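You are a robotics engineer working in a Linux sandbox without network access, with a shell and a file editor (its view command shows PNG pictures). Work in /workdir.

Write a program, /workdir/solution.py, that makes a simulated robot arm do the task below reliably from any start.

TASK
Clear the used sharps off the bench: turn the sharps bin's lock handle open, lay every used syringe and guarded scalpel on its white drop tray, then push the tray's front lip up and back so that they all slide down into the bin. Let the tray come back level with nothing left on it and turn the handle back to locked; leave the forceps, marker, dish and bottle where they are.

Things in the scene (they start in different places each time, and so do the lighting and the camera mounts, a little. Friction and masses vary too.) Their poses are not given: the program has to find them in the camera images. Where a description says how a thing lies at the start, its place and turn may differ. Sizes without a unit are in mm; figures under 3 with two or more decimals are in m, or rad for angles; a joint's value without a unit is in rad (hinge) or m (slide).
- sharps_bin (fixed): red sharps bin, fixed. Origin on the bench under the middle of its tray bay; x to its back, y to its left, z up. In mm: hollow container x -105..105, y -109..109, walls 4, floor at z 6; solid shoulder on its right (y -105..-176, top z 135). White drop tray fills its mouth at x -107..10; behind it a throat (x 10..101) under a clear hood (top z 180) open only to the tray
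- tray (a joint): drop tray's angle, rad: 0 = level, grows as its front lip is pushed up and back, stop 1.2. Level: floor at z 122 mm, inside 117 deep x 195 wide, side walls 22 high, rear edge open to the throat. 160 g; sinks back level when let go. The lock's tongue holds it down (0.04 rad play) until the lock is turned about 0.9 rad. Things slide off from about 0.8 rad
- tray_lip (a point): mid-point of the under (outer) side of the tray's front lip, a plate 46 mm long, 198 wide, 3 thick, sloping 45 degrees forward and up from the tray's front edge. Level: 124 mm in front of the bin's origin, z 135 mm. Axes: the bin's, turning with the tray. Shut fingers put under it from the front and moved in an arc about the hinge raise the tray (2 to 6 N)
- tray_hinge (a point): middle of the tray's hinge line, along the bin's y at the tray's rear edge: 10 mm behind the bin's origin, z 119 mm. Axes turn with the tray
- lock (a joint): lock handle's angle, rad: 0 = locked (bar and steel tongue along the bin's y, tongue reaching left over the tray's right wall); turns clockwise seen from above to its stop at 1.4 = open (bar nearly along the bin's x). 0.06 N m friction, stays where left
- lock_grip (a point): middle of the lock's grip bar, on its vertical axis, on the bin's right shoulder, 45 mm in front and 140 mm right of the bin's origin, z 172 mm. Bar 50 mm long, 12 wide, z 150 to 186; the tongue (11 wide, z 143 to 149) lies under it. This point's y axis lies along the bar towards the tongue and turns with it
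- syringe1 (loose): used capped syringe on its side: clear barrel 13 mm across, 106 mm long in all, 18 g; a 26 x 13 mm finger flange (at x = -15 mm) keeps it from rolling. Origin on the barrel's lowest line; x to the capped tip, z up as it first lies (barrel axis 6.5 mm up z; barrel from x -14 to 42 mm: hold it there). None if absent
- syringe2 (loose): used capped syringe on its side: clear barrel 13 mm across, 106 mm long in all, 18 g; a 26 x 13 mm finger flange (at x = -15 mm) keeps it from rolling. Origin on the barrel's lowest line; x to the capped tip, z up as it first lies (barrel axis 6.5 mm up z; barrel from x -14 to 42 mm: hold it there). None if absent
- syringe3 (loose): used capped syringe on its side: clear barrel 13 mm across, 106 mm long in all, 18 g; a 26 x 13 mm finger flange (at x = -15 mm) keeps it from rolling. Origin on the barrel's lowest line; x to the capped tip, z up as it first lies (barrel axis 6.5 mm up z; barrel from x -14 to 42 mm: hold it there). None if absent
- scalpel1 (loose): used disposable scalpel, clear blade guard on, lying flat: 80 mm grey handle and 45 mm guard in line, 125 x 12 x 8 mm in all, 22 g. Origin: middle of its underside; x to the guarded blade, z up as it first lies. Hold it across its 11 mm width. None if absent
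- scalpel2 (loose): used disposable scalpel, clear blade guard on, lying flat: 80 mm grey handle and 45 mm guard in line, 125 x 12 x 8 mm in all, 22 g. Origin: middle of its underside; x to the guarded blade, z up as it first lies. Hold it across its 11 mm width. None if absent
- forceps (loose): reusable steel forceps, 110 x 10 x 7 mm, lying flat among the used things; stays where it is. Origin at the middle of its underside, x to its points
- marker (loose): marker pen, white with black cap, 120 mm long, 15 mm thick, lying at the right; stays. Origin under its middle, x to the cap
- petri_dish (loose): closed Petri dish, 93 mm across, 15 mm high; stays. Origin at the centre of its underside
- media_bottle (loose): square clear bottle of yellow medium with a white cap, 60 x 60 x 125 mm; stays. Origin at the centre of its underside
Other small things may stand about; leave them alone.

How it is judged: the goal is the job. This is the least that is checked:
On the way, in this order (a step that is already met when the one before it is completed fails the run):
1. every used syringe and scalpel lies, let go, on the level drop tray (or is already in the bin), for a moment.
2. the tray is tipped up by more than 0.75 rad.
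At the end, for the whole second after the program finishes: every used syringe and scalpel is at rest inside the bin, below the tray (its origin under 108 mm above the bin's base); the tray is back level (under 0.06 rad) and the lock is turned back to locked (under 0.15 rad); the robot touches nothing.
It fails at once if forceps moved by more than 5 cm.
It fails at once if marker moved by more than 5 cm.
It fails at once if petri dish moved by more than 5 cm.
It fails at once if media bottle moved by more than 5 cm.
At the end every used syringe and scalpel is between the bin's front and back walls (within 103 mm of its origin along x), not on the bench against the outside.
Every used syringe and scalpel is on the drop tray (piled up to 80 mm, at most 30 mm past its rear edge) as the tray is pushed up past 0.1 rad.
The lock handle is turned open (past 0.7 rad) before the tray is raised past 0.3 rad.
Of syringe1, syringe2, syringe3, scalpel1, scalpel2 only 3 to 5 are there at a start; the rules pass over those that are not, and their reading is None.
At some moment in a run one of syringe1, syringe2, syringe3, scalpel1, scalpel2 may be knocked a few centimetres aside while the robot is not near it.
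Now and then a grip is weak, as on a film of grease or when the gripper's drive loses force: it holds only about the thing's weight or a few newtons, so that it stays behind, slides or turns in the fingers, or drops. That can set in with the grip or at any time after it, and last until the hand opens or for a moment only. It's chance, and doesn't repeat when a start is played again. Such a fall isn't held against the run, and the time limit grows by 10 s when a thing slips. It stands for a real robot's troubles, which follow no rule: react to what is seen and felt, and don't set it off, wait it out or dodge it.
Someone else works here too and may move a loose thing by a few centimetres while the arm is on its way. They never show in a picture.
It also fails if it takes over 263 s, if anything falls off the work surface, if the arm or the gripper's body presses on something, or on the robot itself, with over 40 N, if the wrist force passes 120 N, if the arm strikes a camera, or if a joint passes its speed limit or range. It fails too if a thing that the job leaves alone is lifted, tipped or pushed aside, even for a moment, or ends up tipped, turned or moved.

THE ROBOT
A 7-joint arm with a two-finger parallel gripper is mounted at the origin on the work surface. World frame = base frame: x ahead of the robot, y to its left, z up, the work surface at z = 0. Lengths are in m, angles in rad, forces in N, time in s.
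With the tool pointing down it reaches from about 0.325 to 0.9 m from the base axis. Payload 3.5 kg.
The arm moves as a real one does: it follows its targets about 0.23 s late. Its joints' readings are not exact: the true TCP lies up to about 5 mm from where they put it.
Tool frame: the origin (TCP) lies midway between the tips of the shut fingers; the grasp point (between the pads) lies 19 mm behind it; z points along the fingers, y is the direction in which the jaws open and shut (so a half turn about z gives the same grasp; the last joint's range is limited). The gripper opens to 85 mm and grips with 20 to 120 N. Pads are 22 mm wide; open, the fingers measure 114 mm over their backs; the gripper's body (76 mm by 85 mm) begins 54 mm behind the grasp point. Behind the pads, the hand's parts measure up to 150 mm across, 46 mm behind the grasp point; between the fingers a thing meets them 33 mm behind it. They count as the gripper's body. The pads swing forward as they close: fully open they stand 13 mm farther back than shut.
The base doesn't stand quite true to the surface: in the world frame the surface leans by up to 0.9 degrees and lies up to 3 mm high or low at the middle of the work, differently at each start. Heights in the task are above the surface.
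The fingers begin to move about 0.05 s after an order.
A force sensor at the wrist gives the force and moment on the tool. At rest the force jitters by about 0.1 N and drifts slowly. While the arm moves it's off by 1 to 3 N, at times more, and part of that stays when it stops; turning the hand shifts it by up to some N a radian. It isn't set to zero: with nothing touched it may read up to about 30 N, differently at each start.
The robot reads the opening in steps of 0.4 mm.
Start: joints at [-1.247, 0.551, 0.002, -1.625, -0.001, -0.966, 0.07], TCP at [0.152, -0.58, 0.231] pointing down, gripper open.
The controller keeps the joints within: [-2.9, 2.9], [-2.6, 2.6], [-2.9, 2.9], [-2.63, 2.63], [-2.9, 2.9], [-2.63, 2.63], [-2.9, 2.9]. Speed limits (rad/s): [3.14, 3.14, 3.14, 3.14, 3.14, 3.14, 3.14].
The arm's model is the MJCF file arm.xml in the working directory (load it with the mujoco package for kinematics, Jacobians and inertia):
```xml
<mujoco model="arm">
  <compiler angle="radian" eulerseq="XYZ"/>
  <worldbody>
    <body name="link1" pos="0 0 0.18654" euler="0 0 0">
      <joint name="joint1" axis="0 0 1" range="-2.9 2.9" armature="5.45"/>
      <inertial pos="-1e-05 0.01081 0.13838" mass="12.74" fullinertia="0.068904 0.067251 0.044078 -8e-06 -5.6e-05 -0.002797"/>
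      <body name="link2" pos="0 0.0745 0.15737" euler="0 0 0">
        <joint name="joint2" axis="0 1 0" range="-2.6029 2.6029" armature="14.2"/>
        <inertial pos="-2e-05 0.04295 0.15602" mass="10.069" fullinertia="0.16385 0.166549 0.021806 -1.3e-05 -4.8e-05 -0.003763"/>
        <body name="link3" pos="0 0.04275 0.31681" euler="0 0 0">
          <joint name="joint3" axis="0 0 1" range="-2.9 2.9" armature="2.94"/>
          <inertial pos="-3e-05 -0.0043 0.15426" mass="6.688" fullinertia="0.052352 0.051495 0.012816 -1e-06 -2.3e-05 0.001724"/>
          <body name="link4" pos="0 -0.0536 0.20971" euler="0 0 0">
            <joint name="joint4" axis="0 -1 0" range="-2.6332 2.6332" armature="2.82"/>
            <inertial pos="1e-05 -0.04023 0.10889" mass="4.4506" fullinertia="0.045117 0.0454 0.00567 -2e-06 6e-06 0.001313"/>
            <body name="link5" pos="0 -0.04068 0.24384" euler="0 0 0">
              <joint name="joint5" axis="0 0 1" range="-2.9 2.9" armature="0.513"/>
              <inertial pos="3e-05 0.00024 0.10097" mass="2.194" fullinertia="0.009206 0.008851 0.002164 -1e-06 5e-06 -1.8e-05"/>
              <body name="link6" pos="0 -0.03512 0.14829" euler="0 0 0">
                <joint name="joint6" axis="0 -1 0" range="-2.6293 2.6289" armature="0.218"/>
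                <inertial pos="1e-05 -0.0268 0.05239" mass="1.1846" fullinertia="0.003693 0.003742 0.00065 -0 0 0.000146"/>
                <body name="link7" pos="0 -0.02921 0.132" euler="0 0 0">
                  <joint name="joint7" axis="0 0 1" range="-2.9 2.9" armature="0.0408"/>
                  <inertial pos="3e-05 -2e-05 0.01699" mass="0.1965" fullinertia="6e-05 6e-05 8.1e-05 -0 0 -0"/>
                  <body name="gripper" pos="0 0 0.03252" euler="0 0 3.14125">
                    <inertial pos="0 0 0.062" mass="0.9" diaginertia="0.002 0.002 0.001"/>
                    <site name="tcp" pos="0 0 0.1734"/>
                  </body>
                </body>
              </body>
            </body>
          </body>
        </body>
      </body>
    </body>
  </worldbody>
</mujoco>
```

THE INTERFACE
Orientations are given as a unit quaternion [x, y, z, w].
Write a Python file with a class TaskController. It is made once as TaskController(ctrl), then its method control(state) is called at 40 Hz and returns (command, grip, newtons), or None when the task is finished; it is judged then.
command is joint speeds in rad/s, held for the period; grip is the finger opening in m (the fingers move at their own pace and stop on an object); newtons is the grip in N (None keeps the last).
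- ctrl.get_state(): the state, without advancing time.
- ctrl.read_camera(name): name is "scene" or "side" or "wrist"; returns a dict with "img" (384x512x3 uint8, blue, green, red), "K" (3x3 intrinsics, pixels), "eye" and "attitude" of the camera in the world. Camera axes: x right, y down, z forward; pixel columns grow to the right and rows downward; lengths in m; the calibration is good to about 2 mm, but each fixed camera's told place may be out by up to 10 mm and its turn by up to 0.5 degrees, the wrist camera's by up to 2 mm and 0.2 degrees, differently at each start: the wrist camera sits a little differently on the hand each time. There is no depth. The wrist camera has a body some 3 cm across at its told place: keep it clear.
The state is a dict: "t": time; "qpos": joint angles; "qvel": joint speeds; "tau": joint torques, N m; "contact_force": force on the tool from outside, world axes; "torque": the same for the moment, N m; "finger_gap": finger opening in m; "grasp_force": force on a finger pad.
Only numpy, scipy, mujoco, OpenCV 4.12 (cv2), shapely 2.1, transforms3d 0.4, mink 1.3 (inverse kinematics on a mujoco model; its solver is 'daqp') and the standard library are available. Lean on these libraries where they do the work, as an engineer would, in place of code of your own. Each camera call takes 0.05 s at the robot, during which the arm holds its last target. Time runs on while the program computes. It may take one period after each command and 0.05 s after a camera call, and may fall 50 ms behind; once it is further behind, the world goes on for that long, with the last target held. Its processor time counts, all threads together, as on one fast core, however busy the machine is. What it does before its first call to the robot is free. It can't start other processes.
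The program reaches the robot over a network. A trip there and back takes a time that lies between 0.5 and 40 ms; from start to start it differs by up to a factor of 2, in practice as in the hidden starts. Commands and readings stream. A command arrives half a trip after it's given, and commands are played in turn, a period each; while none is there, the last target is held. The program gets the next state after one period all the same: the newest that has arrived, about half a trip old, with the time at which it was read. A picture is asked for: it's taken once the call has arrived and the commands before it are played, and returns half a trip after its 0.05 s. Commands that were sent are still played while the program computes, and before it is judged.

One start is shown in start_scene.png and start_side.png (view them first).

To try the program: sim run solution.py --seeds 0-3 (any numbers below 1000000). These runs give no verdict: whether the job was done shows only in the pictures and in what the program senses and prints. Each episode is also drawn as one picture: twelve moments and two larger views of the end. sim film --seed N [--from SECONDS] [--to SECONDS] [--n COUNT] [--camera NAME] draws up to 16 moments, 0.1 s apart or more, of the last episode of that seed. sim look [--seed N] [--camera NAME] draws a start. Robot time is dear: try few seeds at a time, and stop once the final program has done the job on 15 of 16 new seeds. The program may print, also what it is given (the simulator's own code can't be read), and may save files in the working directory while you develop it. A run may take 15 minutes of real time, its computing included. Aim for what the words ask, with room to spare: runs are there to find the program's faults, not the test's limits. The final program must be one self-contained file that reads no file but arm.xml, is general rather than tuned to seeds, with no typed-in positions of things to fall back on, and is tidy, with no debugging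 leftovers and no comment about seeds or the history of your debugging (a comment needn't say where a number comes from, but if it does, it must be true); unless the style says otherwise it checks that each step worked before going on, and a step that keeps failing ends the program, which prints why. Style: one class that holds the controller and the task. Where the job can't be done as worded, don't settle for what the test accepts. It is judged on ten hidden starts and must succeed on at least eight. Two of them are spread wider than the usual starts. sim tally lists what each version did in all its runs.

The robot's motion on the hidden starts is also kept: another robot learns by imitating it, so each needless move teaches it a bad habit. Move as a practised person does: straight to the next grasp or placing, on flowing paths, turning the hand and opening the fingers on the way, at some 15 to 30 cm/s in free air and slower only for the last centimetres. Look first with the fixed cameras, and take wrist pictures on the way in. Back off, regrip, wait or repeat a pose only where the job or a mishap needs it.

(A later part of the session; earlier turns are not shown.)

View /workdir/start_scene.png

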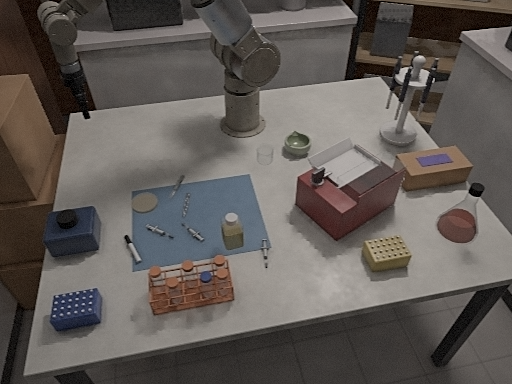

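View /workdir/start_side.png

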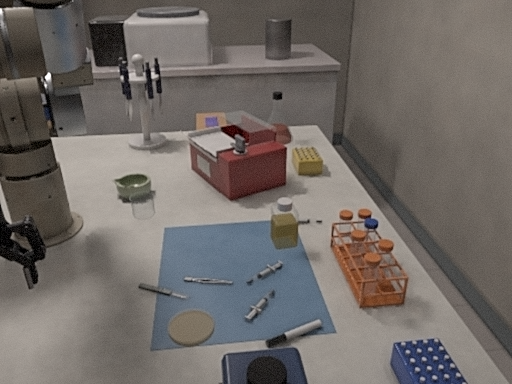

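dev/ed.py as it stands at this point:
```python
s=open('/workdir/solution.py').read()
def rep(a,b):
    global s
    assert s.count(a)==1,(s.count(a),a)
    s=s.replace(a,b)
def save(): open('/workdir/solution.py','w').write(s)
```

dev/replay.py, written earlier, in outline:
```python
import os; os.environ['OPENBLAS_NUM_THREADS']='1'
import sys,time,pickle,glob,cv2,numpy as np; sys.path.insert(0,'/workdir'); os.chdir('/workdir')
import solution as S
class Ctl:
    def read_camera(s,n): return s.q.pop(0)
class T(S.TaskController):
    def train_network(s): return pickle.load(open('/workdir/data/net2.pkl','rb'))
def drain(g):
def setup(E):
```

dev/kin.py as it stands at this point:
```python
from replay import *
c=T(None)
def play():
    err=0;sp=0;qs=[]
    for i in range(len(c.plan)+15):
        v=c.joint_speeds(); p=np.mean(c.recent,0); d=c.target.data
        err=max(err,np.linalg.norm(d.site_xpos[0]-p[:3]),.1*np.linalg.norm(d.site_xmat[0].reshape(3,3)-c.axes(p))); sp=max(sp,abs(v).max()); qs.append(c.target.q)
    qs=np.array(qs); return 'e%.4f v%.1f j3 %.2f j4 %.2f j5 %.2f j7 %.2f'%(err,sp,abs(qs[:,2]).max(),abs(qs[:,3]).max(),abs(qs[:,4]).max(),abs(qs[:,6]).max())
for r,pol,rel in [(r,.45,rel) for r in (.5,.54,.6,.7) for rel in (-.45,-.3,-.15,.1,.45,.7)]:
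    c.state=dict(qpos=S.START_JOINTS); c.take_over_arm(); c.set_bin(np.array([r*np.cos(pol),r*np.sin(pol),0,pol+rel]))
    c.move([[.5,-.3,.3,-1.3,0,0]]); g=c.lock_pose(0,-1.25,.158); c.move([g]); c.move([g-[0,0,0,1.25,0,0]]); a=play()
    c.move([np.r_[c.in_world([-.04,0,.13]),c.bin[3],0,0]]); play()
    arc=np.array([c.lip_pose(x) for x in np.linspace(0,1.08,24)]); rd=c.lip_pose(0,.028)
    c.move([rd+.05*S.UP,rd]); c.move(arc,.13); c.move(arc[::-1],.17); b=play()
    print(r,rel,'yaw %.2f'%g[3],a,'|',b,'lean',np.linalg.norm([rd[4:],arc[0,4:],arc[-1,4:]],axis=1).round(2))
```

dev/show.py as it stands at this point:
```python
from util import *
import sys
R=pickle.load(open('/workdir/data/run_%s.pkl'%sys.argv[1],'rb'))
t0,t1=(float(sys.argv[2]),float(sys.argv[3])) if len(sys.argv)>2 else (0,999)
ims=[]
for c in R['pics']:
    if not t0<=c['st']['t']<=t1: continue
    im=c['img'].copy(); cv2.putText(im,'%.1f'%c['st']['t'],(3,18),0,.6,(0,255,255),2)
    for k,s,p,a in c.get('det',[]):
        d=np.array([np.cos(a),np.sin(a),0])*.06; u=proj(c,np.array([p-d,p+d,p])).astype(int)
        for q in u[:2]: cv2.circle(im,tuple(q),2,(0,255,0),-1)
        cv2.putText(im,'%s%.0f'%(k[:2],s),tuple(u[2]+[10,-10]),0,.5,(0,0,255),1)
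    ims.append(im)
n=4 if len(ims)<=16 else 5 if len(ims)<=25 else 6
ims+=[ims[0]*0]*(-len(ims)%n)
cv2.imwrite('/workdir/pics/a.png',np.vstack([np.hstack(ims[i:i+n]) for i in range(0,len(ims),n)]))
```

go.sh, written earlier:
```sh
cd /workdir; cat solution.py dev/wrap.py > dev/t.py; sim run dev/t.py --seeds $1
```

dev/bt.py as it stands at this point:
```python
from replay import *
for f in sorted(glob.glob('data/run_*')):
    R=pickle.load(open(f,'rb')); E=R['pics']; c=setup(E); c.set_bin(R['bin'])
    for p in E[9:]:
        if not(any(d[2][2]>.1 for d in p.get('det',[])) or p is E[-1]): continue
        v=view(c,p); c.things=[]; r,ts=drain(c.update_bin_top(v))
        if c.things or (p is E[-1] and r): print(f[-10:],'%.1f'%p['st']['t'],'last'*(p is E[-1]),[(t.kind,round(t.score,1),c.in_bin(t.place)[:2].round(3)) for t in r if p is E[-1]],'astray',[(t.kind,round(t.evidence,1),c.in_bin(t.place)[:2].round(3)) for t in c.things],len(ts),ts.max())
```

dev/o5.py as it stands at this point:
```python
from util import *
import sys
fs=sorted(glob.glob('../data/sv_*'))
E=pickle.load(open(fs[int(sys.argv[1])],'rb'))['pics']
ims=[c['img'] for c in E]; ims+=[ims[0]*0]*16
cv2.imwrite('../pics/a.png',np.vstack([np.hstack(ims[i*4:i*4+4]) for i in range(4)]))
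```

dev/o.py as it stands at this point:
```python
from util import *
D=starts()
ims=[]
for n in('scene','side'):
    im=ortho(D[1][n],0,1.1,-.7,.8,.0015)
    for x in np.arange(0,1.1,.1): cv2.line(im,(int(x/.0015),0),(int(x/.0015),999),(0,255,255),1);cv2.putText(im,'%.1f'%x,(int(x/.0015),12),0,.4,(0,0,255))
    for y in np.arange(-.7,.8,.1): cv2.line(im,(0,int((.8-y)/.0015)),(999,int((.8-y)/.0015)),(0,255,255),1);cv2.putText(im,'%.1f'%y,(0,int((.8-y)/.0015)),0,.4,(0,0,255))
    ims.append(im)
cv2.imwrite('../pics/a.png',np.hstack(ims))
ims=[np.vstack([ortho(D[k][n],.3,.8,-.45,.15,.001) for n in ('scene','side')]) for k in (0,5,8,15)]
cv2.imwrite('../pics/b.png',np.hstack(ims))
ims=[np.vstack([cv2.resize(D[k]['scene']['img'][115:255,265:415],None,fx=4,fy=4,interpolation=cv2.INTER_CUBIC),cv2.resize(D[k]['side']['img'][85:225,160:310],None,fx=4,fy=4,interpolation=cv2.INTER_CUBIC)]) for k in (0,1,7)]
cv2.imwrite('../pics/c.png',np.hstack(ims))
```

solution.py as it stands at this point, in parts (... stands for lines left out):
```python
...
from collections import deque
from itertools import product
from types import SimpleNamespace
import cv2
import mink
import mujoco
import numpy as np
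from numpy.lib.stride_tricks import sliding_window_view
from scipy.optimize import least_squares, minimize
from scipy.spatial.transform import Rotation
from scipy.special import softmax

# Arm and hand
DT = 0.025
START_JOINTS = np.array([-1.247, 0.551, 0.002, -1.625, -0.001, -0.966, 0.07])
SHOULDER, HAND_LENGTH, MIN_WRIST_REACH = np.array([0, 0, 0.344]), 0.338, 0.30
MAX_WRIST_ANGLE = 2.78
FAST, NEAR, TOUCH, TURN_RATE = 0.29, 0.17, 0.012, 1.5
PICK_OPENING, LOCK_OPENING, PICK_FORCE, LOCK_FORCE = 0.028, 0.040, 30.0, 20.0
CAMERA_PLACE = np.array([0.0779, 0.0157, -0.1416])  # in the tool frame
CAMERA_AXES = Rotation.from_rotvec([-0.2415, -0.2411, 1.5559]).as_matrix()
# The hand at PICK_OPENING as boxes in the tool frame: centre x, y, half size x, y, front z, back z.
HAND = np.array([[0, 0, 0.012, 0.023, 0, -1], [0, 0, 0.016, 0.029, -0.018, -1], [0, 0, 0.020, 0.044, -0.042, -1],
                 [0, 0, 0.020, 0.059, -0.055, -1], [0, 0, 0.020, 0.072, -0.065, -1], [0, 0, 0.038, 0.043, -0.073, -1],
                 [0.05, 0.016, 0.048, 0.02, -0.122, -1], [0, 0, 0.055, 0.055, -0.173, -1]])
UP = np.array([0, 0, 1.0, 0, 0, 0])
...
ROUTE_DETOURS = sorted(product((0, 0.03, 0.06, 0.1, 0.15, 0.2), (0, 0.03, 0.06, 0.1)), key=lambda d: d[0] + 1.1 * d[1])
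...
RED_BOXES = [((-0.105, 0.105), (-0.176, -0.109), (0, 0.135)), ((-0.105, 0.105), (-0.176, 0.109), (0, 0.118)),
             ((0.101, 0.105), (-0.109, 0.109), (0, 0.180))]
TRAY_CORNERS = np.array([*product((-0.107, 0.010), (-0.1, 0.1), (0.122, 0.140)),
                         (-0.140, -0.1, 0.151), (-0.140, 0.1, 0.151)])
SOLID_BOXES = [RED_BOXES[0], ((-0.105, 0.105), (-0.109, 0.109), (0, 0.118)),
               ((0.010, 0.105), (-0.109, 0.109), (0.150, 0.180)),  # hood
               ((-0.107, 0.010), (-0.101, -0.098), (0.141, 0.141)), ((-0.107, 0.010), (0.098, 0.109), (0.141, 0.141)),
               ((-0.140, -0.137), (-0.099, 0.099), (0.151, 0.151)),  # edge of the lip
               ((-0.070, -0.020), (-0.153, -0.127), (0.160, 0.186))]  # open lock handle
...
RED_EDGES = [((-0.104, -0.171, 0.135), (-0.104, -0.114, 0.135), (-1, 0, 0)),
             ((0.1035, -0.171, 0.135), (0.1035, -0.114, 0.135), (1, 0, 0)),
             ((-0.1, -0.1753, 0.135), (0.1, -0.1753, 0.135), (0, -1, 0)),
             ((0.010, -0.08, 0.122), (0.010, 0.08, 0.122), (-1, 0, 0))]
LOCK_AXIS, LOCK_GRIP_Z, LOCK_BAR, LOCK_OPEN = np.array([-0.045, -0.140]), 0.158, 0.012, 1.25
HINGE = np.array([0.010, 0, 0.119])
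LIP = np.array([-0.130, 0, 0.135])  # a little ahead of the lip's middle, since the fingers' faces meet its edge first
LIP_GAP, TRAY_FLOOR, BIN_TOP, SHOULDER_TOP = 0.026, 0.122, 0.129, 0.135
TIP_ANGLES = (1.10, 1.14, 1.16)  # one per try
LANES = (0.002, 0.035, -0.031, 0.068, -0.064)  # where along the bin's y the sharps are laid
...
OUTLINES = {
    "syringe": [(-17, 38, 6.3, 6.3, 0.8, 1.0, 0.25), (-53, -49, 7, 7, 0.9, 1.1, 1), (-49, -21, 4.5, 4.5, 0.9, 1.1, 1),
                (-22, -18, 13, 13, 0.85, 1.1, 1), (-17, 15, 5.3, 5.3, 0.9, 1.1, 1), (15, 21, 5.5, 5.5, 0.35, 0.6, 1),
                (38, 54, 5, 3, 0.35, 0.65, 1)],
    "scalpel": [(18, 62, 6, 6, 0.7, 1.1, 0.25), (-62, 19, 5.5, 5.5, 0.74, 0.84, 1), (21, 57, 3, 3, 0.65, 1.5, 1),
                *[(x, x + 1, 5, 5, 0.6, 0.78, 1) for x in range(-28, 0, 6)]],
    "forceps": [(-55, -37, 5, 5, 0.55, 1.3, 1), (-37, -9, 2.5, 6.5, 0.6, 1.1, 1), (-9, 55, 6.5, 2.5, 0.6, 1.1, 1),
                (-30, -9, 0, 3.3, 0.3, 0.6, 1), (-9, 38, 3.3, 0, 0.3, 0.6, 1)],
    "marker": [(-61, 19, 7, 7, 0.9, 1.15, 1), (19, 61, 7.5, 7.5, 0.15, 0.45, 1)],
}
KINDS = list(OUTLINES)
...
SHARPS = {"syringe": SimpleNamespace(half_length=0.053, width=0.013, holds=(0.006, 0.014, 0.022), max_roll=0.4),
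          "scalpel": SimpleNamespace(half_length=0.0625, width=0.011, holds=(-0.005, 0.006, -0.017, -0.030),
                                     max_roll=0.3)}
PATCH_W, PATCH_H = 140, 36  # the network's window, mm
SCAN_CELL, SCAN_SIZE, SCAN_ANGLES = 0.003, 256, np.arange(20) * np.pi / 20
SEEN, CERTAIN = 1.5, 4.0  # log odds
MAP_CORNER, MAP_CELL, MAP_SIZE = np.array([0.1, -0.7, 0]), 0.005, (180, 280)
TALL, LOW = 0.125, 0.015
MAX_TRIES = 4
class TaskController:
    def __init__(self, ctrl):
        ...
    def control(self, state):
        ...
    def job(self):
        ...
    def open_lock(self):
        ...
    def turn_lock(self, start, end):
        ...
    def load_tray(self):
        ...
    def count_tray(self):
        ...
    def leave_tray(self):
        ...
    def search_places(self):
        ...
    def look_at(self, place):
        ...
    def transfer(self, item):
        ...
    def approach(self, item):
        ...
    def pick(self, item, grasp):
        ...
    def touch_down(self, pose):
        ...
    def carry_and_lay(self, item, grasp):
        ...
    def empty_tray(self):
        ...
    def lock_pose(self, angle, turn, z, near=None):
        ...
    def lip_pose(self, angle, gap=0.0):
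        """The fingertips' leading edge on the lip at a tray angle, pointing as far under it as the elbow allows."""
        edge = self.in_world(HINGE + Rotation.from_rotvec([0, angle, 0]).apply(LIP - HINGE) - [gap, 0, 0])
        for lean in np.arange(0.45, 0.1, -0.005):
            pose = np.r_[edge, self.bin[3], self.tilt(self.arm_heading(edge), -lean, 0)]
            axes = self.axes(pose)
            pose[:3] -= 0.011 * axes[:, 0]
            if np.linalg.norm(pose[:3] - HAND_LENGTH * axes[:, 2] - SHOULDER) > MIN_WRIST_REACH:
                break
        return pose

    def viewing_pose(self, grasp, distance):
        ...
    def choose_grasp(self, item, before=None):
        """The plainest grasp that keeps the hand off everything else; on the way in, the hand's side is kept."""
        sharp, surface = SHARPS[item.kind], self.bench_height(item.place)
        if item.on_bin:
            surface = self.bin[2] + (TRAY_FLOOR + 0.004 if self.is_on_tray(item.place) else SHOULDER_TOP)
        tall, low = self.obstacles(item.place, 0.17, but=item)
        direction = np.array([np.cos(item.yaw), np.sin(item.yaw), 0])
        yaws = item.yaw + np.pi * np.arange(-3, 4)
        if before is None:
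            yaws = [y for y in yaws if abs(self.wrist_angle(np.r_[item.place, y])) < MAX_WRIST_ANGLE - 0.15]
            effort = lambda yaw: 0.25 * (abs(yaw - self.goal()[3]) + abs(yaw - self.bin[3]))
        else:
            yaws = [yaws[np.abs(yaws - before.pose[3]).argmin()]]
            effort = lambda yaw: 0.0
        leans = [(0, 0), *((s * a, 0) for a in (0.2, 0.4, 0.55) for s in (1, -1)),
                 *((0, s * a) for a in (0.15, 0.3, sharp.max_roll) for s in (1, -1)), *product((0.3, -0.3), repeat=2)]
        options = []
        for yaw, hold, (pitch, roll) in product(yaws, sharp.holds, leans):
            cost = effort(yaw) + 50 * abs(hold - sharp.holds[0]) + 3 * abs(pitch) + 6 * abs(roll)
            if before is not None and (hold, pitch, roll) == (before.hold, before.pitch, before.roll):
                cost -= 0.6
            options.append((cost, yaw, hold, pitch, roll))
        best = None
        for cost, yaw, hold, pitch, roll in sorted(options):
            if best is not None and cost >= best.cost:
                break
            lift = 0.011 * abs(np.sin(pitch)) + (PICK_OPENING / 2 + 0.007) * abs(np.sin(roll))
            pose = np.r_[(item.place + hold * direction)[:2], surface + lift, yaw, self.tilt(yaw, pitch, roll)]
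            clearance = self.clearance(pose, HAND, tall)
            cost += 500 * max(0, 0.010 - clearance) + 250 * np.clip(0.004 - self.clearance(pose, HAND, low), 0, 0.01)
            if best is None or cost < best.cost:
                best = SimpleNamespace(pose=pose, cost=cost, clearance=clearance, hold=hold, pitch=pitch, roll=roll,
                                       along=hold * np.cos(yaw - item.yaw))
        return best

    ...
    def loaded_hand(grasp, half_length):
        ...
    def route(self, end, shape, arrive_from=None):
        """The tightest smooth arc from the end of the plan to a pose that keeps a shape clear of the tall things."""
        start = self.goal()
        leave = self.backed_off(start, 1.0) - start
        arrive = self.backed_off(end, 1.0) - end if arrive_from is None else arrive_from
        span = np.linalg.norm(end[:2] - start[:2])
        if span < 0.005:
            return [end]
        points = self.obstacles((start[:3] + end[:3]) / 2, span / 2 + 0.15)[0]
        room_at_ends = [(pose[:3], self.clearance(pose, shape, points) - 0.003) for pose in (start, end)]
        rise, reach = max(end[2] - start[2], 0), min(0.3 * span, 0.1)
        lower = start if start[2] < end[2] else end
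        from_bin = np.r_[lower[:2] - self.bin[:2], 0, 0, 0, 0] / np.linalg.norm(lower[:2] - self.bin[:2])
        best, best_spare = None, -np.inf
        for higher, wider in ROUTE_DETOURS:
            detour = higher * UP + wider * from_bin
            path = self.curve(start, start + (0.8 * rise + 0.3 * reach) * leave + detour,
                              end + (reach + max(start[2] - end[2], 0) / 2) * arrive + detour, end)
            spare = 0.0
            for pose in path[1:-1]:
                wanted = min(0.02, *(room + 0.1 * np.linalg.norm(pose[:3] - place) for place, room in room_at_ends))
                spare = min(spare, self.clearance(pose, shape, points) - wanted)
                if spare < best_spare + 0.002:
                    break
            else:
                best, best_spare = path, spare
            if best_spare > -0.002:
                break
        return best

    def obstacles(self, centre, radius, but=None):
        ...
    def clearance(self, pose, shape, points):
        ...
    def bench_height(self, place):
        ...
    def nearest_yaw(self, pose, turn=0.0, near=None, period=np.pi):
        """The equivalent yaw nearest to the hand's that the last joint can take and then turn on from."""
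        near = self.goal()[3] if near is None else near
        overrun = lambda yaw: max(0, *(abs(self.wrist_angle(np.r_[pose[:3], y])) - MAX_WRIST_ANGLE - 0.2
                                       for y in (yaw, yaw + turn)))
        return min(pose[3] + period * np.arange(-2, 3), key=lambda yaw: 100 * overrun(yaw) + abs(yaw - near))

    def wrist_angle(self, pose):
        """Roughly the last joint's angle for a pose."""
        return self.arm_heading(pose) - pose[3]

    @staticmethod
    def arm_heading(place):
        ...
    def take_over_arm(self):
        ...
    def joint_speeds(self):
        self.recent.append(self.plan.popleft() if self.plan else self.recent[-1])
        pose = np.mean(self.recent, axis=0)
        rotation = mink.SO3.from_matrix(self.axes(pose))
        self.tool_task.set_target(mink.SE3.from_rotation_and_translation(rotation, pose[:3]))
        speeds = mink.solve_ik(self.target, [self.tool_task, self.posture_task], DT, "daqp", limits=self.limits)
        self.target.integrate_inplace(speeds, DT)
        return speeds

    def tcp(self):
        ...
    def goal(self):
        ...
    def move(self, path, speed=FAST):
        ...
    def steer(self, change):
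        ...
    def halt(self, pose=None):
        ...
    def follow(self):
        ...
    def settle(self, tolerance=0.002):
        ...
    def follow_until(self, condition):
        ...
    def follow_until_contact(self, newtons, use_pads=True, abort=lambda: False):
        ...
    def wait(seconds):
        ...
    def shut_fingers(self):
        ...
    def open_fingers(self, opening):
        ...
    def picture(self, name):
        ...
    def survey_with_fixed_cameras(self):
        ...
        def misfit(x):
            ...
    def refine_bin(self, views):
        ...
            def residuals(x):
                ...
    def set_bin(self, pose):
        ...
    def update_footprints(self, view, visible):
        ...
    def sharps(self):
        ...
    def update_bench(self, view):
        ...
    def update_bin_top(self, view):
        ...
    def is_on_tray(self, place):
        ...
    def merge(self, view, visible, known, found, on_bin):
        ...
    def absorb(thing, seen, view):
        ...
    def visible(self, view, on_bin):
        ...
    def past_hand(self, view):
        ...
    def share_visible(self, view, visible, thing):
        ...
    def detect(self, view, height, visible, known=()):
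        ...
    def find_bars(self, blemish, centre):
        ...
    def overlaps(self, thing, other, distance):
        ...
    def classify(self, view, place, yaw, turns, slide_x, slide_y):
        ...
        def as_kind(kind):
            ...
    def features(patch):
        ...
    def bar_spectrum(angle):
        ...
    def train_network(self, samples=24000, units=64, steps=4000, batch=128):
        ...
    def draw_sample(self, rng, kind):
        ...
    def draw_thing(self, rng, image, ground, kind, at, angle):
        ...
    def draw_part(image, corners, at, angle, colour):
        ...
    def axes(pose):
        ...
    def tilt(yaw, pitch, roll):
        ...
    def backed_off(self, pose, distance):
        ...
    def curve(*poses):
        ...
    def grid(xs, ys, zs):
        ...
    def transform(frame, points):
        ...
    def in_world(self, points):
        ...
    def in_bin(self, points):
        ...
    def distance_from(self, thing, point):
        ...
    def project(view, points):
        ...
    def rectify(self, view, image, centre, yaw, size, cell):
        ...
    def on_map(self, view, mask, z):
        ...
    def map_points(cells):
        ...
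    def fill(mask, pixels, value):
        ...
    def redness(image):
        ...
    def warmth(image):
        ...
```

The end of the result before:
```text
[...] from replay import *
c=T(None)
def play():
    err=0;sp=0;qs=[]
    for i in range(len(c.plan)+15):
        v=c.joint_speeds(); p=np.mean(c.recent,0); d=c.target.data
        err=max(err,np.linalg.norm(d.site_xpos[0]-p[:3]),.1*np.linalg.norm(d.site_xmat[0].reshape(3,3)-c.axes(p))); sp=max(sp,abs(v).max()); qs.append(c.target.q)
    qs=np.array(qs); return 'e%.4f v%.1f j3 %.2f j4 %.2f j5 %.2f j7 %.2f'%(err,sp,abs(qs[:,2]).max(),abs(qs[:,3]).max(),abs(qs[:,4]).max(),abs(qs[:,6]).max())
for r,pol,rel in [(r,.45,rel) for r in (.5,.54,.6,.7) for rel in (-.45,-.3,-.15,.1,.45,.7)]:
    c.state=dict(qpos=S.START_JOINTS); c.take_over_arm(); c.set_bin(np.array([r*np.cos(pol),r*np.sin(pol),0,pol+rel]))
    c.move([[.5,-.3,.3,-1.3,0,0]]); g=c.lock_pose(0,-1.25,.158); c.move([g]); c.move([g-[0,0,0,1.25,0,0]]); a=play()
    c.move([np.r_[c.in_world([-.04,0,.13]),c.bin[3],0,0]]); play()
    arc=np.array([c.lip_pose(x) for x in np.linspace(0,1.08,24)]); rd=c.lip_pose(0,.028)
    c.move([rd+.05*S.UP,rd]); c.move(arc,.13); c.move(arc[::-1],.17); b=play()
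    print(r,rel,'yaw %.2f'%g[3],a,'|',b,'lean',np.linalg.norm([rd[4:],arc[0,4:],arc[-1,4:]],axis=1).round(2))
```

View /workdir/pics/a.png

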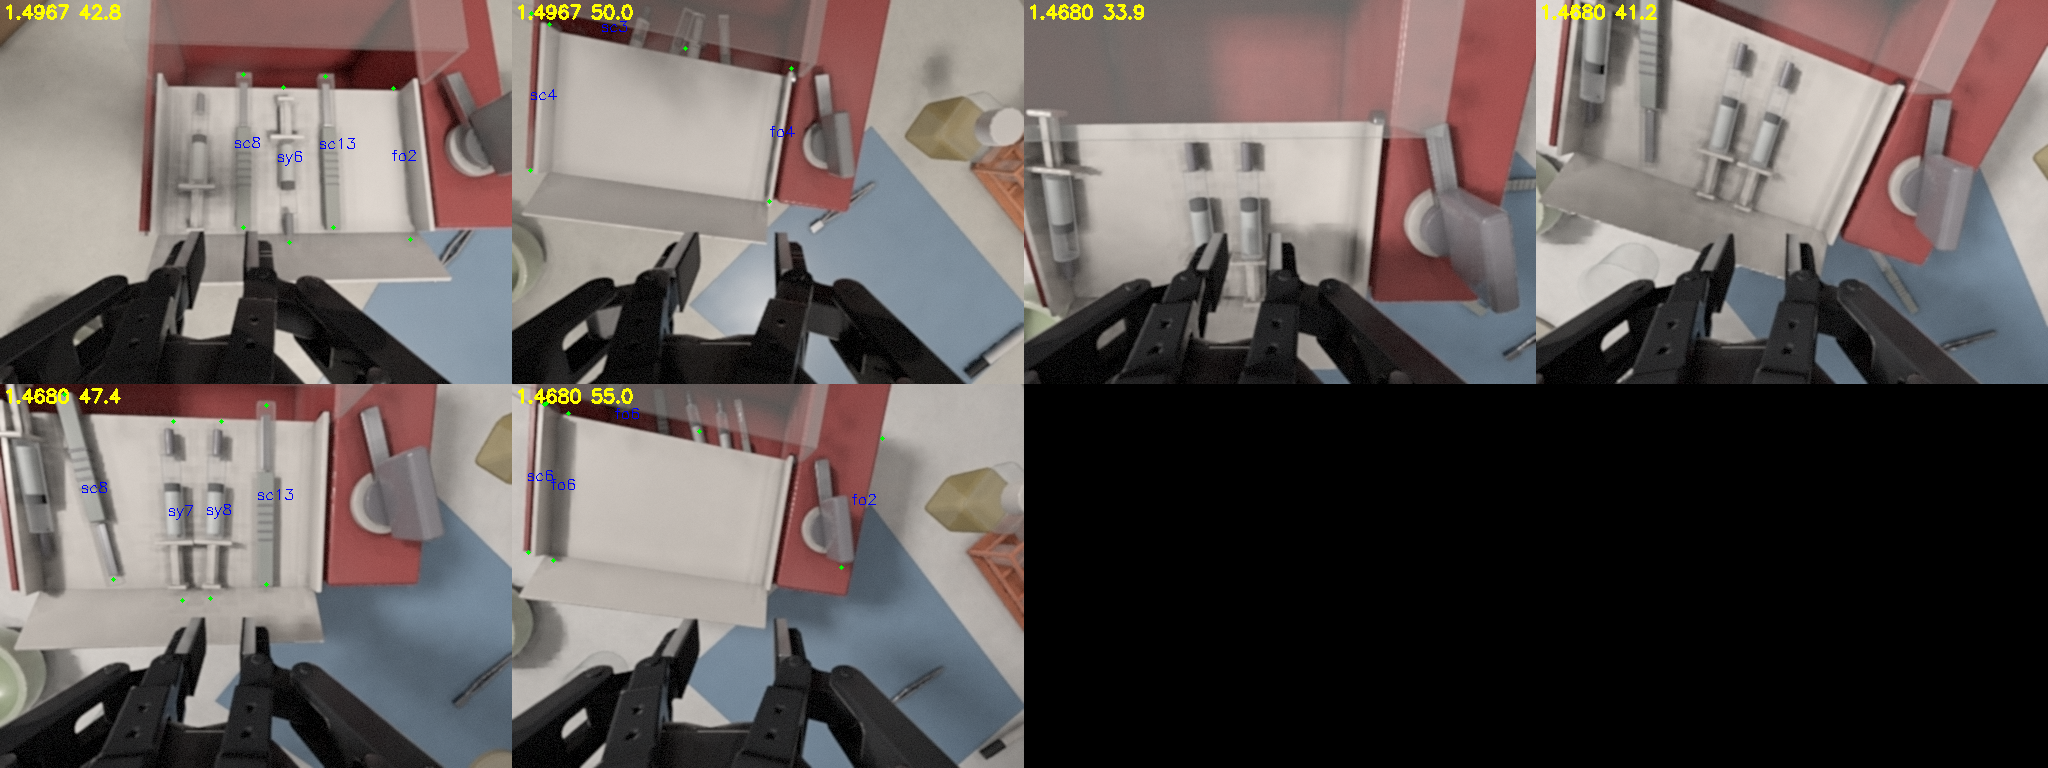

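```bash
cd /workdir/dev; cat > e7.py <<'E'
from ed import *
rep('''            axes = self.axes(pose)
            pose[:3] -= 0.011 * axes[:, 0]
            if np.linalg.norm(pose[:3] - HAND_LENGTH * axes[:, 2] - SHOULDER) > MIN_WRIST_REACH:
''','''            pose[:3] -= 0.011 * self.axes(pose)[:, 0]
            if self.wrist_reach(pose) > MIN_WRIST_REACH:
''')
rep('''    def wrist_angle(self''','''    def wrist_reach(self, pose):
        """How far the wrist is from the shoulder."""
        return np.linalg.norm(self.backed_off(pose, HAND_LENGTH)[:3] - SHOULDER)

    def within_reach(self, pose):
        """The pose, leaned less if the elbow would otherwise fold to its limit."""
        leaned, upright = self.wrist_reach(pose), self.wrist_reach(np.r_[pose[:4], 0, 0])
        if leaned >= min(MIN_WRIST_REACH, upright):
            return pose
        return np.r_[pose[:4], pose[4:] * max(upright - MIN_WRIST_REACH, 0) / (upright - leaned)]

    def wrist_angle(self''')
rep('''        pose = np.mean(self.recent, axis=0)
''','''        pose = self.within_reach(np.mean(self.recent, axis=0))
''')
rep('spare = min(spare, self.clearance(pose, shape, points) - wanted)','spare = min(spare, self.clearance(self.within_reach(pose), shape, points) - wanted)')
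rep('for a in (0.2, 0.4, 0.55)','for a in (0.2, 0.3, 0.4, 0.55)')
rep('''            clearance = self.clearance(pose, HAND, tall)
''','''            if self.wrist_reach(pose) < min(MIN_WRIST_REACH, self.wrist_reach(np.r_[pose[:4], 0, 0])):
                continue
            clearance = self.clearance(pose, HAND, tall)
''')
rep('''            yaws = [y for y in yaws if abs(self.wrist_angle(np.r_[item.place, y])) < MAX_WRIST_ANGLE - 0.15]
            effort = lambda yaw: 0.25 * (abs(yaw - self.goal()[3]) + abs(yaw - self.bin[3]))
''','''            # Past the last joint's range the forearm has to turn too, which is a last resort.
            overrun = lambda yaw: abs(self.wrist_angle(np.r_[item.place, yaw])) - MAX_WRIST_ANGLE + 0.15
            yaws = [yaw for yaw in yaws if overrun(yaw) < OVERRUN]
            effort = lambda yaw: 0.25 * (abs(yaw - self.goal()[3]) + abs(yaw - self.bin[3])) + (overrun(yaw) > 0)
''')
rep('MAX_WRIST_ANGLE = 2.78','MAX_WRIST_ANGLE, OVERRUN = 2.78, 0.6')
save()
E
python e7.py; cat > ik.py <<'E'
from replay import *
from types import SimpleNamespace as NS
from scipy.spatial.transform import Rotation as Rot
if len(sys.argv)>1: S.OVERRUN=float(sys.argv[1])
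rng=np.random.default_rng(1); out=[]
np.set_printoptions(precision=2,suppress=True,linewidth=200)
def play(c,shape,pts,extra=12):
    e=0;cl=1;Q=[];V=0
    for i in range(len(c.plan)+extra):
        v=c.joint_speeds(); p=c.within_reach(np.mean(c.recent,0)); d=c.target.data; A=d.site_xmat[0].reshape(3,3)
        e=max(e,np.linalg.norm(d.site_xpos[0]-p[:3]),.1*np.linalg.norm(A-c.axes(p))); V=max(V,abs(v).max()); Q.append(c.target.q)
        if i%2==0: ax=c.axes; c.axes=lambda _:A; cl=min(cl,c.clearance(d.site_xpos[0],shape,pts)); del c.axes
    Q=abs(np.array(Q)); return [e*1000,cl*1000,V,Q[:,2].max(),Q[:,4].max()]
for f in sorted(glob.glob('data/run_*')):
    R=pickle.load(open(f,'rb')); E=R['pics']; c=setup(E); c.set_bin(R['bin']); c.coloured=R['coloured']; pts=c.obstacles(c.bin[:3],.6)[0]
    for k in range(6):
        y=rng.uniform(-3.14,3.14); p=c.in_world([rng.uniform(-.23,-.165),rng.uniform(-.16,-.02),0.005]); tag='syn'
        if k==0:
            real={'4967':([.4375,-.015,.005],-.02),'4680':([.43,-.023,.005],-.04),'4668':([.495,.008,.005],-.03)}.get(f[-8:-4])
            if real: p,y=np.array(real[0]),real[1]; tag='REAL'
        it=NS(key=0,kind='syringe' if k%2==0 else 'scalpel',place=p,yaw=y,on_bin=False)
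        ends=c.in_bin(p+np.outer([-.055,.055],[np.cos(y),np.sin(y),0]))
        if (ends[:,0]>-.125).any() or np.hypot(*p[:2])<.36 or np.linalg.norm(pts[pts[:,2]<.04][:,:2]-p[:2],axis=1).min()<.06: continue
        c.state=dict(qpos=S.START_JOINTS,finger_gap=.01); c.plan.clear(); c.take_over_arm(); c.move([[.5,-.3,.3,-1,0,0]]); c.move([np.r_[c.in_world([-.05,0,.16]),c.bin[3],0,0]]); play(c,S.HAND,pts[:1])
        g=c.choose_grasp(it)
        if g.clearance<-.004: out.append((tag,None)); print('blocked',c.in_bin(p),np.hypot(*p[:2]).round(2),round(y-c.bin[3],2)); continue
        c.move(c.route(c.viewing_pose(g,.13),S.HAND)); c.move([c.backed_off(g.pose,.05)],.17); c.move([g.pose],.06); a=play(c,S.HAND,pts)
        gen=c.carry_and_lay(it,g); next(gen)
        for _ in range(14): c.plan.pop()
        b=play(c,c.loaded_hand(g,S.SHARPS[it.kind].half_length),pts,0)
        out.append((tag,np.r_[g.clearance*1000,g.pitch,g.roll,c.wrist_angle(g.pose),a,b]))
        if tag=='REAL' or max(a[0],b[0])>6 or min(a[1],b[1])<min(4,g.clearance*1000-2): print(tag,'r%.2f'%np.hypot(*p[:2]),out[-1][1])
X=np.array([o[1] for o in out if o[1] is not None]); print(len(out),len(X),'overrun',(abs(X[:,3])>2.63).sum()); print(np.percentile(X,[0,10,50,90,100],axis=0))
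E
python ik.py 0; python ik.py 0.6
```

```text
REAL r0.50 [15.51 -0.55  0.    0.13  0.57 15.51  2.2   0.36  0.16  0.23 11.22  1.37  0.31  0.09]
blocked [-0.17 -0.07  0.01] 0.37 1.61
REAL r0.43 [ 8.   -0.4   0.    0.08  0.35  8.    1.86  0.23  0.17 10.12  8.23  2.2   0.84  0.49]
syn r0.44 [19.8  -0.55  0.   -0.41 19.27 10.95  2.2   1.24  1.15 19.36 11.3   2.2   1.23  1.43]
syn r0.38 [10.37 -0.3   0.   -1.18  0.17 10.36  2.2   0.49  0.41 10.4   8.97  2.2   0.69  0.39]
REAL r0.44 [ 7.6  -0.3   0.    0.08  0.18  7.6   1.45  0.11  0.09  0.14  7.6   1.48  0.2   0.19]
syn r0.39 [ 9.91 -0.55  0.   -1.47  0.19  9.91  2.2   0.53  0.51 16.36  9.91  2.2   0.51  0.96]
syn r0.39 [10.68 -0.55  0.   -1.1   8.85 10.68  2.2   1.1   0.55  7.04 10.55  2.2   1.12  1.  ]
135 134 overrun 0
[[-3.54 -0.55 -0.3  -2.22  0.03 -3.54  0.53  0.01  0.01  0.05 -3.16  0.61  0.01  0.01]
 [ 9.92 -0.4   0.   -1.4   0.05  9.85  0.8   0.01  0.01  0.06  6.07  0.86  0.01  0.01]
 [13.72  0.    0.    0.17  0.11 13.39  1.33  0.21  0.18  0.1   7.95  1.37  0.23  0.09]
 [19.67  0.14  0.3   1.94  0.36 18.9   2.2   0.61  0.52  0.97  9.9   2.2   0.67  0.54]
 [25.54  0.55  0.3   2.57 19.27 24.08  2.2   1.24  1.76 19.36 15.22  2.2   1.23  1.76]]
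REAL r0.50 [15.51 -0.55  0.    0.13  0.57 15.51  2.2   0.36  0.16  0.23 11.22  1.37  0.31  0.09]
blocked [-0.17 -0.07  0.01] 0.37 1.61
REAL r0.43 [ 8.   -0.4   0.    0.08  0.35  8.    1.86  0.23  0.17 10.12  8.23  2.2   0.84  0.49]
syn r0.44 [19.8  -0.55  0.   -0.41 19.27 10.95  2.2   1.24  1.15 19.36 11.3   2.2   1.23  1.43]
syn r0.38 [10.37 -0.3   0.   -1.18  0.17 10.36  2.2   0.49  0.41 10.4   8.97  2.2   0.69  0.39]
REAL r0.44 [ 7.6  -0.3   0.    0.08  0.18  7.6   1.45  0.11  0.09  0.14  7.6   1.48  0.2   0.19]
syn r0.39 [ 9.91 -0.55  0.   -1.47  0.19  9.91  2.2   0.53  0.51 16.36  9.91  2.2   0.51  0.96]
syn r0.39 [10.68 -0.55  0.   -1.1   8.85 10.68  2.2   1.1   0.55  7.04 10.55  2.2   1.12  1.  ]
135 134 overrun 2
[[-3.54 -0.55 -0.3  -2.22  0.03 -3.54  0.53  0.01  0.01  0.05 -3.16  0.61  0.01  0.01]
 [ 9.98 -0.4   0.   -1.4   0.05  9.9   0.8   0.01  0.01  0.06  6.07  0.86  0.01  0.01]
 [13.72  0.    0.    0.22  0.11 13.39  1.33  0.21  0.18  0.1   7.95  1.36  0.22  0.09]
 [19.67  0.14  0.15  1.98  0.35 18.9   2.2   0.53  0.51  0.71  9.9   2.2   0.62  0.49]
 [25.54  0.55  0.3   3.03 19.27 24.08  2.2   1.24  1.76 19.36 15.22  2.2   1.23  1.76]]
```

```bash
cd /workdir/dev; python - <<'E'
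from ed import *
a=s.index('            # Past the last joint'); b=s.index('        else:\n            yaws = [yaws[')
rep(s[a:b],'''            yaws = [y for y in yaws if abs(self.wrist_angle(np.r_[item.place, y])) < MAX_WRIST_ANGLE - 0.15]
            effort = lambda yaw: 0.25 * (abs(yaw - self.goal()[3]) + abs(yaw - self.bin[3]))
''')
rep('MAX_WRIST_ANGLE, OVERRUN = 2.78, 0.6','MAX_WRIST_ANGLE = 2.78'); save()
E
sed -i 's/S.OVERRUN=/S.MIN_WRIST_REACH=/' ik.py; for r in 0.31 0.32; do python ik.py $r; done; sed -i 's/^c=T(None)/c=T(None); S.MIN_WRIST_REACH=float(sys.argv[1])/' kin.py; python kin.py 0.315 | head -12
```

```text
REAL r0.50 [15.51 -0.55  0.    0.13  0.56 15.51  2.11  0.35  0.16  0.23 11.22  1.34  0.31  0.09]
blocked [-0.17 -0.07  0.01] 0.37 1.61
REAL r0.43 [22.38 -0.3   0.3   0.08  0.31 19.86  2.2   0.77  1.08  1.53  7.85  2.2   0.98  0.46]
syn r0.44 [15.62 -0.55  0.   -0.41 13.42  8.53  2.2   1.19  1.01 13.59  8.88  2.2   1.19  1.32]
syn r0.38 [10.37 -0.3   0.   -1.18  0.17 10.36  2.2   0.49  0.41 10.4   8.97  2.2   0.69  0.39]
REAL r0.44 [ 7.6  -0.3   0.    0.08  0.18  7.6   1.45  0.11  0.09  0.14  7.6   1.48  0.2   0.19]
syn r0.39 [ 9.91 -0.55  0.   -1.47  0.19  9.91  2.2   0.53  0.51 21.58  5.7   2.2   0.51  0.89]
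syn r0.39 [10.68 -0.55  0.   -1.1   8.85 10.68  2.2   1.1   0.55  7.04 10.55  2.2   1.12  1.  ]
syn r0.41 [3.11 0.   0.3  1.38 0.26 0.55 1.32 0.23 0.19 0.14 2.36 1.49 0.17 0.03]
135 134 overrun 0
[[-3.54 -0.55 -0.3  -2.22  0.03 -3.54  0.53  0.01  0.01  0.05 -3.16  0.61  0.01  0.01]
 [ 9.98 -0.37  0.   -1.4   0.05  9.9   0.76  0.01  0.01  0.06  6.07  0.85  0.01  0.01]
 [13.76  0.    0.    0.17  0.11 13.7   1.32  0.21  0.19  0.1   7.95  1.37  0.24  0.09]
 [19.84  0.14  0.3   1.94  0.27 19.27  2.2   0.66  0.53  0.68  9.48  2.2   0.69  0.52]
 [25.54  0.55  0.3   2.57 13.42 24.08  2.2   1.19  1.38 21.58 15.22  2.2   1.19  1.76]]
blocked [-0.19 -0.04  0.01] 0.37 -3.21
REAL r0.50 [15.51 -0.55  0.    0.13  0.53 15.51  2.03  0.33  0.16  0.17 10.5   1.41  0.29  0.14]
blocked [-0.17 -0.07  0.01] 0.37 1.61
REAL r0.43 [22.38 -0.3   0.3   0.08  0.31 19.86  2.2   0.77  1.08  1.53  7.85  2.2   0.98  0.46]
syn r0.44 [ 3.83 -0.4   0.   -0.41  3.35  3.83  2.2   0.54  0.52 18.14  4.24  2.2   0.28  1.24]
syn r0.38 [-3.54 -0.55  0.   -1.28  0.18 -3.54  2.2   0.88  0.56  7.96 -3.16  2.2   0.75  0.79]
syn r0.38 [10.37 -0.3   0.   -1.18  0.17 10.36  2.2   0.49  0.41 10.4   8.97  2.2   0.69  0.39]
REAL r0.44 [ 7.6  -0.3   0.    0.08  0.18  7.6   1.45  0.11  0.09  0.14  7.6   1.48  0.2   0.19]
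syn r0.39 [ 9.91 -0.55  0.   -1.47  0.19  9.91  2.2   0.53  0.51 17.84  9.87  2.2   0.51  0.74]
syn r0.39 [10.68 -0.55  0.   -1.1   8.85 10.68  2.2   1.1   0.55  7.04 10.55  2.2   1.12  1.  ]
135 133 overrun 0
[[-3.54 -0.55 -0.3  -2.22  0.03 -3.54  0.53  0.01  0.01  0.05 -4.69  0.61  0.01  0.01]
 [ 9.89 -0.4   0.   -1.4   0.05  9.89  0.75  0.01  0.01  0.06  6.07  0.85  0.01  0.01]
 [13.43  0.    0.    0.18  0.1  13.43  1.31  0.21  0.2   0.1   7.95  1.36  0.24  0.09]
 [19.9   0.2   0.3   1.95  0.26 19.3   2.2   0.58  0.52  0.7   9.8   2.2   0.67  0.48]
 [25.54  0.55  0.3   2.57  8.85 24.08  2.2   1.1   1.19 18.14 14.45  2.2   1.12  1.26]]
0.5 -0.45 yaw 1.57 e0.0001 v1.5 j3 0.01 j4 2.19 j5 0.01 j7 1.20 | e0.0001 v0.9 j3 0.06 j4 2.51 j5 0.03 j7 0.79 lean [0.19 0.25 0.45]
0.5 -0.3 yaw -1.42 e0.0001 v1.5 j3 0.09 j4 2.14 j5 0.07 j7 2.86 | e0.0001 v0.9 j3 0.04 j4 2.51 j5 0.03 j7 0.58 lean [0.15 0.22 0.45]
0.5 -0.15 yaw -1.27 e0.0001 v1.5 j3 0.01 j4 2.09 j5 0.00 j7 2.76 | e0.0001 v0.9 j3 0.03 j4 2.51 j5 0.02 j7 0.36 lean [0.13 0.2  0.45]
0.5 0.1 yaw -1.02 e0.0001 v1.5 j3 0.00 j4 1.99 j5 0.00 j7 2.51 | e0.0001 v1.0 j3 0.01 j4 2.51 j5 0.01 j7 0.02 lean [0.12 0.2  0.45]
0.5 0.45 yaw -0.67 e0.0001 v1.5 j3 0.00 j4 1.88 j5 0.00 j7 2.17 | e0.0001 v0.9 j3 0.04 j4 2.52 j5 0.02 j7 0.54 lean [0.19 0.25 0.45]
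0.5 0.7 yaw -0.42 e0.0001 v1.5 j3 0.01 j4 1.82 j5 0.00 j7 1.95 | e0.0001 v1.0 j3 0.06 j4 2.52 j5 0.03 j7 0.88 lean [0.28 0.32 0.45]
0.54 -0.45 yaw 1.57 e0.0001 v1.5 j3 0.01 j4 2.10 j5 0.01 j7 1.18 | e0.0001 v1.1 j3 0.04 j4 2.50 j5 0.01 j7 0.75 lean [0.3  0.36 0.45]
0.54 -0.3 yaw -1.42 e0.0001 v1.5 j3 0.11 j4 2.04 j5 0.09 j7 2.86 | e0.0001 v1.0 j3 0.03 j4 2.51 j5 0.01 j7 0.55 lean [0.26 0.33 0.45]
0.54 -0.15 yaw -1.27 e0.0001 v1.5 j3 0.01 j4 1.99 j5 0.00 j7 2.78 | e0.0001 v1.0 j3 0.02 j4 2.51 j5 0.01 j7 0.34 lean [0.24 0.32 0.45]
0.54 0.1 yaw -1.02 e0.0001 v1.5 j3 0.00 j4 1.90 j5 0.00 j7 2.52 | e0.0001 v1.0 j3 0.01 j4 2.51 j5 0.01 j7 0.03 lean [0.24 0.31 0.45]
0.54 0.45 yaw -0.67 e0.0001 v1.5 j3 0.00 j4 1.80 j5 0.00 j7 2.19 | e0.0001 v1.1 j3 0.03 j4 2.51 j5 0.02 j7 0.53 lean [0.3  0.36 0.45]
0.54 0.7 yaw -0.42 e0.0001 v1.5 j3 0.01 j4 1.76 j5 0.00 j7 1.96 | e0.0001 v1.2 j3 0.04 j4 2.52 j5 0.04 j7 0.85 lean [0.38 0.44 0.45]
```

```bash
cd /workdir; sed -i 's/0.338, 0.30$/0.338, 0.31/' solution.py; grep -n "^SHOULDER" solution.py; sh dev/go.sh 201-202 | cut -c1-200; cd dev; python show.py 1.4967 6 13;  cp ../pics/a.png ../pics/b.png; python show.py 1.4680 6 13; python -c "
import cv2,numpy as np; cv2.imwrite('../pics/a.png',np.vstack([cv2.imread('../pics/b.png'),cv2.imread('../pics/a.png')]))"
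```

View /workdir/pics/a.png

```text
26:SHOULDER, HAND_LENGTH, MIN_WRIST_REACH = np.array([0, 0, 0.344]), 0.338, 0.31
seed 201: ran (47.06 s)
  peaks (forces smoothed over 0.04 s; joint_speed as a share of its limit): {'wrist_N': 27.12, 'joint_speed': 0.48}; upsets: ['scalpel1 knocked at 11.7 s']
  printed:
    3.61 lock [ 0.5396  0.1583 -0.0046  0.629 ] sc(0.455,-0.395,0.16|42) ma(0.591,-0.449,3.03|21) sy(0.384,-0.243,2.90|42) sc(0.562,-0.166,0.05|28) sy(0.437,-0.015,-0.02|16) fo(0.575,-0.090,-0.14|23) 
    6.96 transfer syringe [ 0.4377 -0.0153  0.005 ] sc(0.455,-0.395,0.16|42) ma(0.591,-0.449,3.03|21) sy(0.384,-0.243,2.90|42) sc(0.562,-0.166,0.05|28) sy(0.438,-0.015,-0.02|26) fo(0.574,-0.089,-0.14|
    11.39  pick True gap 0.0115 clr 0.009 hold 0.006 pitch -0.30 roll 0.00 yaw -0.03 h -0.0032 exp 0.0033
    13.74 transfer syringe [ 0.3847 -0.2427  0.005 ] 
    17.93  pick True gap 0.0115 clr 0.030 hold 0.006 pitch 0.00 roll 0.00 yaw -0.25 h -0.0044 exp -0.0027
    20.73 transfer scalpel [ 0.5775 -0.2041  0.0019] 
    24.74  pick True gap 0.0100 clr 0.030 hold -0.005 pitch 0.00 roll 0.00 yaw 0.06 h -0.0031 exp -0.0035
    27.47 transfer scalpel [ 0.4565 -0.3951  0.0019] 
    32.05  pick True gap 0.0100 clr 0.030 hold -0.005 pitch 0.00 roll 0.00 yaw 0.16 h -0.0056 exp -0.0042
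    36.70 tip 4 ma(0.593,-0.449,3.10|36) fo(0.574,-0.089,-0.15|94) sc(0.719,-0.139,-1.40|0)
    42.36 lock [ 0.5392  0.1582 -0.0047  0.6305] 
    Done: 4 sharps tipped into the bin, tray level and locked.
    key 1.4967
seed 202: ran (55.86 s)
  peaks (forces smoothed over 0.04 s; joint_speed as a share of its limit): {'wrist_N': 23.55, 'joint_speed': 0.7}; upsets: ['syringe1 knocked at 31.5 s']
  printed:
    3.60 lock [ 0.5261  0.1496 -0.0066  0.6746] sy(0.565,-0.406,1.00|28) fo(0.558,-0.297,-0.13|32) sy(0.440,-0.236,-2.22|48) ma(0.631,-0.487,3.01|16) sc(0.529,-0.151,1.62|41) sc(0.648,-0.107,2.29|30) 
    7.31 transfer syringe [ 0.4319 -0.0231  0.005 ] sy(0.565,-0.406,1.00|28) fo(0.558,-0.297,-0.13|32) sy(0.440,-0.236,-2.22|48) ma(0.631,-0.487,3.01|16) sc(0.529,-0.151,1.62|41) sc(0.649,-0.107,2.29|
    12.61  pick True gap 0.0111 clr 0.022 hold 0.006 pitch -0.30 roll 0.30 yaw -0.07 h -0.0035 exp 0.0095
    14.88 transfer syringe [ 0.4399 -0.2358  0.005 ] 
    18.82  pick True gap 0.0115 clr 0.030 hold 0.006 pitch 0.00 roll 0.00 yaw 0.92 h -0.0016 exp -0.0030
    21.54 transfer syringe [ 0.565  -0.4077  0.0018] 
    26.45  pick True gap 0.0115 clr 0.030 hold 0.006 pitch 0.00 roll 0.00 yaw 0.98 h -0.0029 exp -0.0005
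    29.57 transfer scalpel [ 0.6478 -0.1075  0.0027] 
    33.36  pick True gap 0.0100 clr 0.015 hold -0.005 pitch 0.00 roll 0.00 yaw -0.85 h -0.0022 exp -0.0040
    36.26 transfer scalpel [ 0.5284 -0.1519  0.001 ] 
    40.19  pick True gap 0.0100 clr 0.016 hold -0.017 pitch 0.00 roll 0.00 yaw 1.62 h -0.0018 exp -0.0026
    45.07  looked [ 0.3897 -0.0015 -0.0045] fo(0.556,-0.296,-0.12|121) ma(0.630,-0.490,2.99|49) ma(0.550,-0.474,-0.26|0) laid 5
    45.07 tip 5 fo(0.556,-0.296,-0.12|121) ma(0.630,-0.490,2.99|49) ma(0.550,-0.474,-0.26|0)
    51.05 lock [ 0.526   0.1479 -0.0045  0.6825] 
    Done: 5 sharps tipped into the bin, tray level and locked.
    key 1.4680
seed 201 drawn, picture: /workdir/pics/film_81_201.png
seed 202 drawn, picture: /workdir/pics/film_81_202.png
2 run
```

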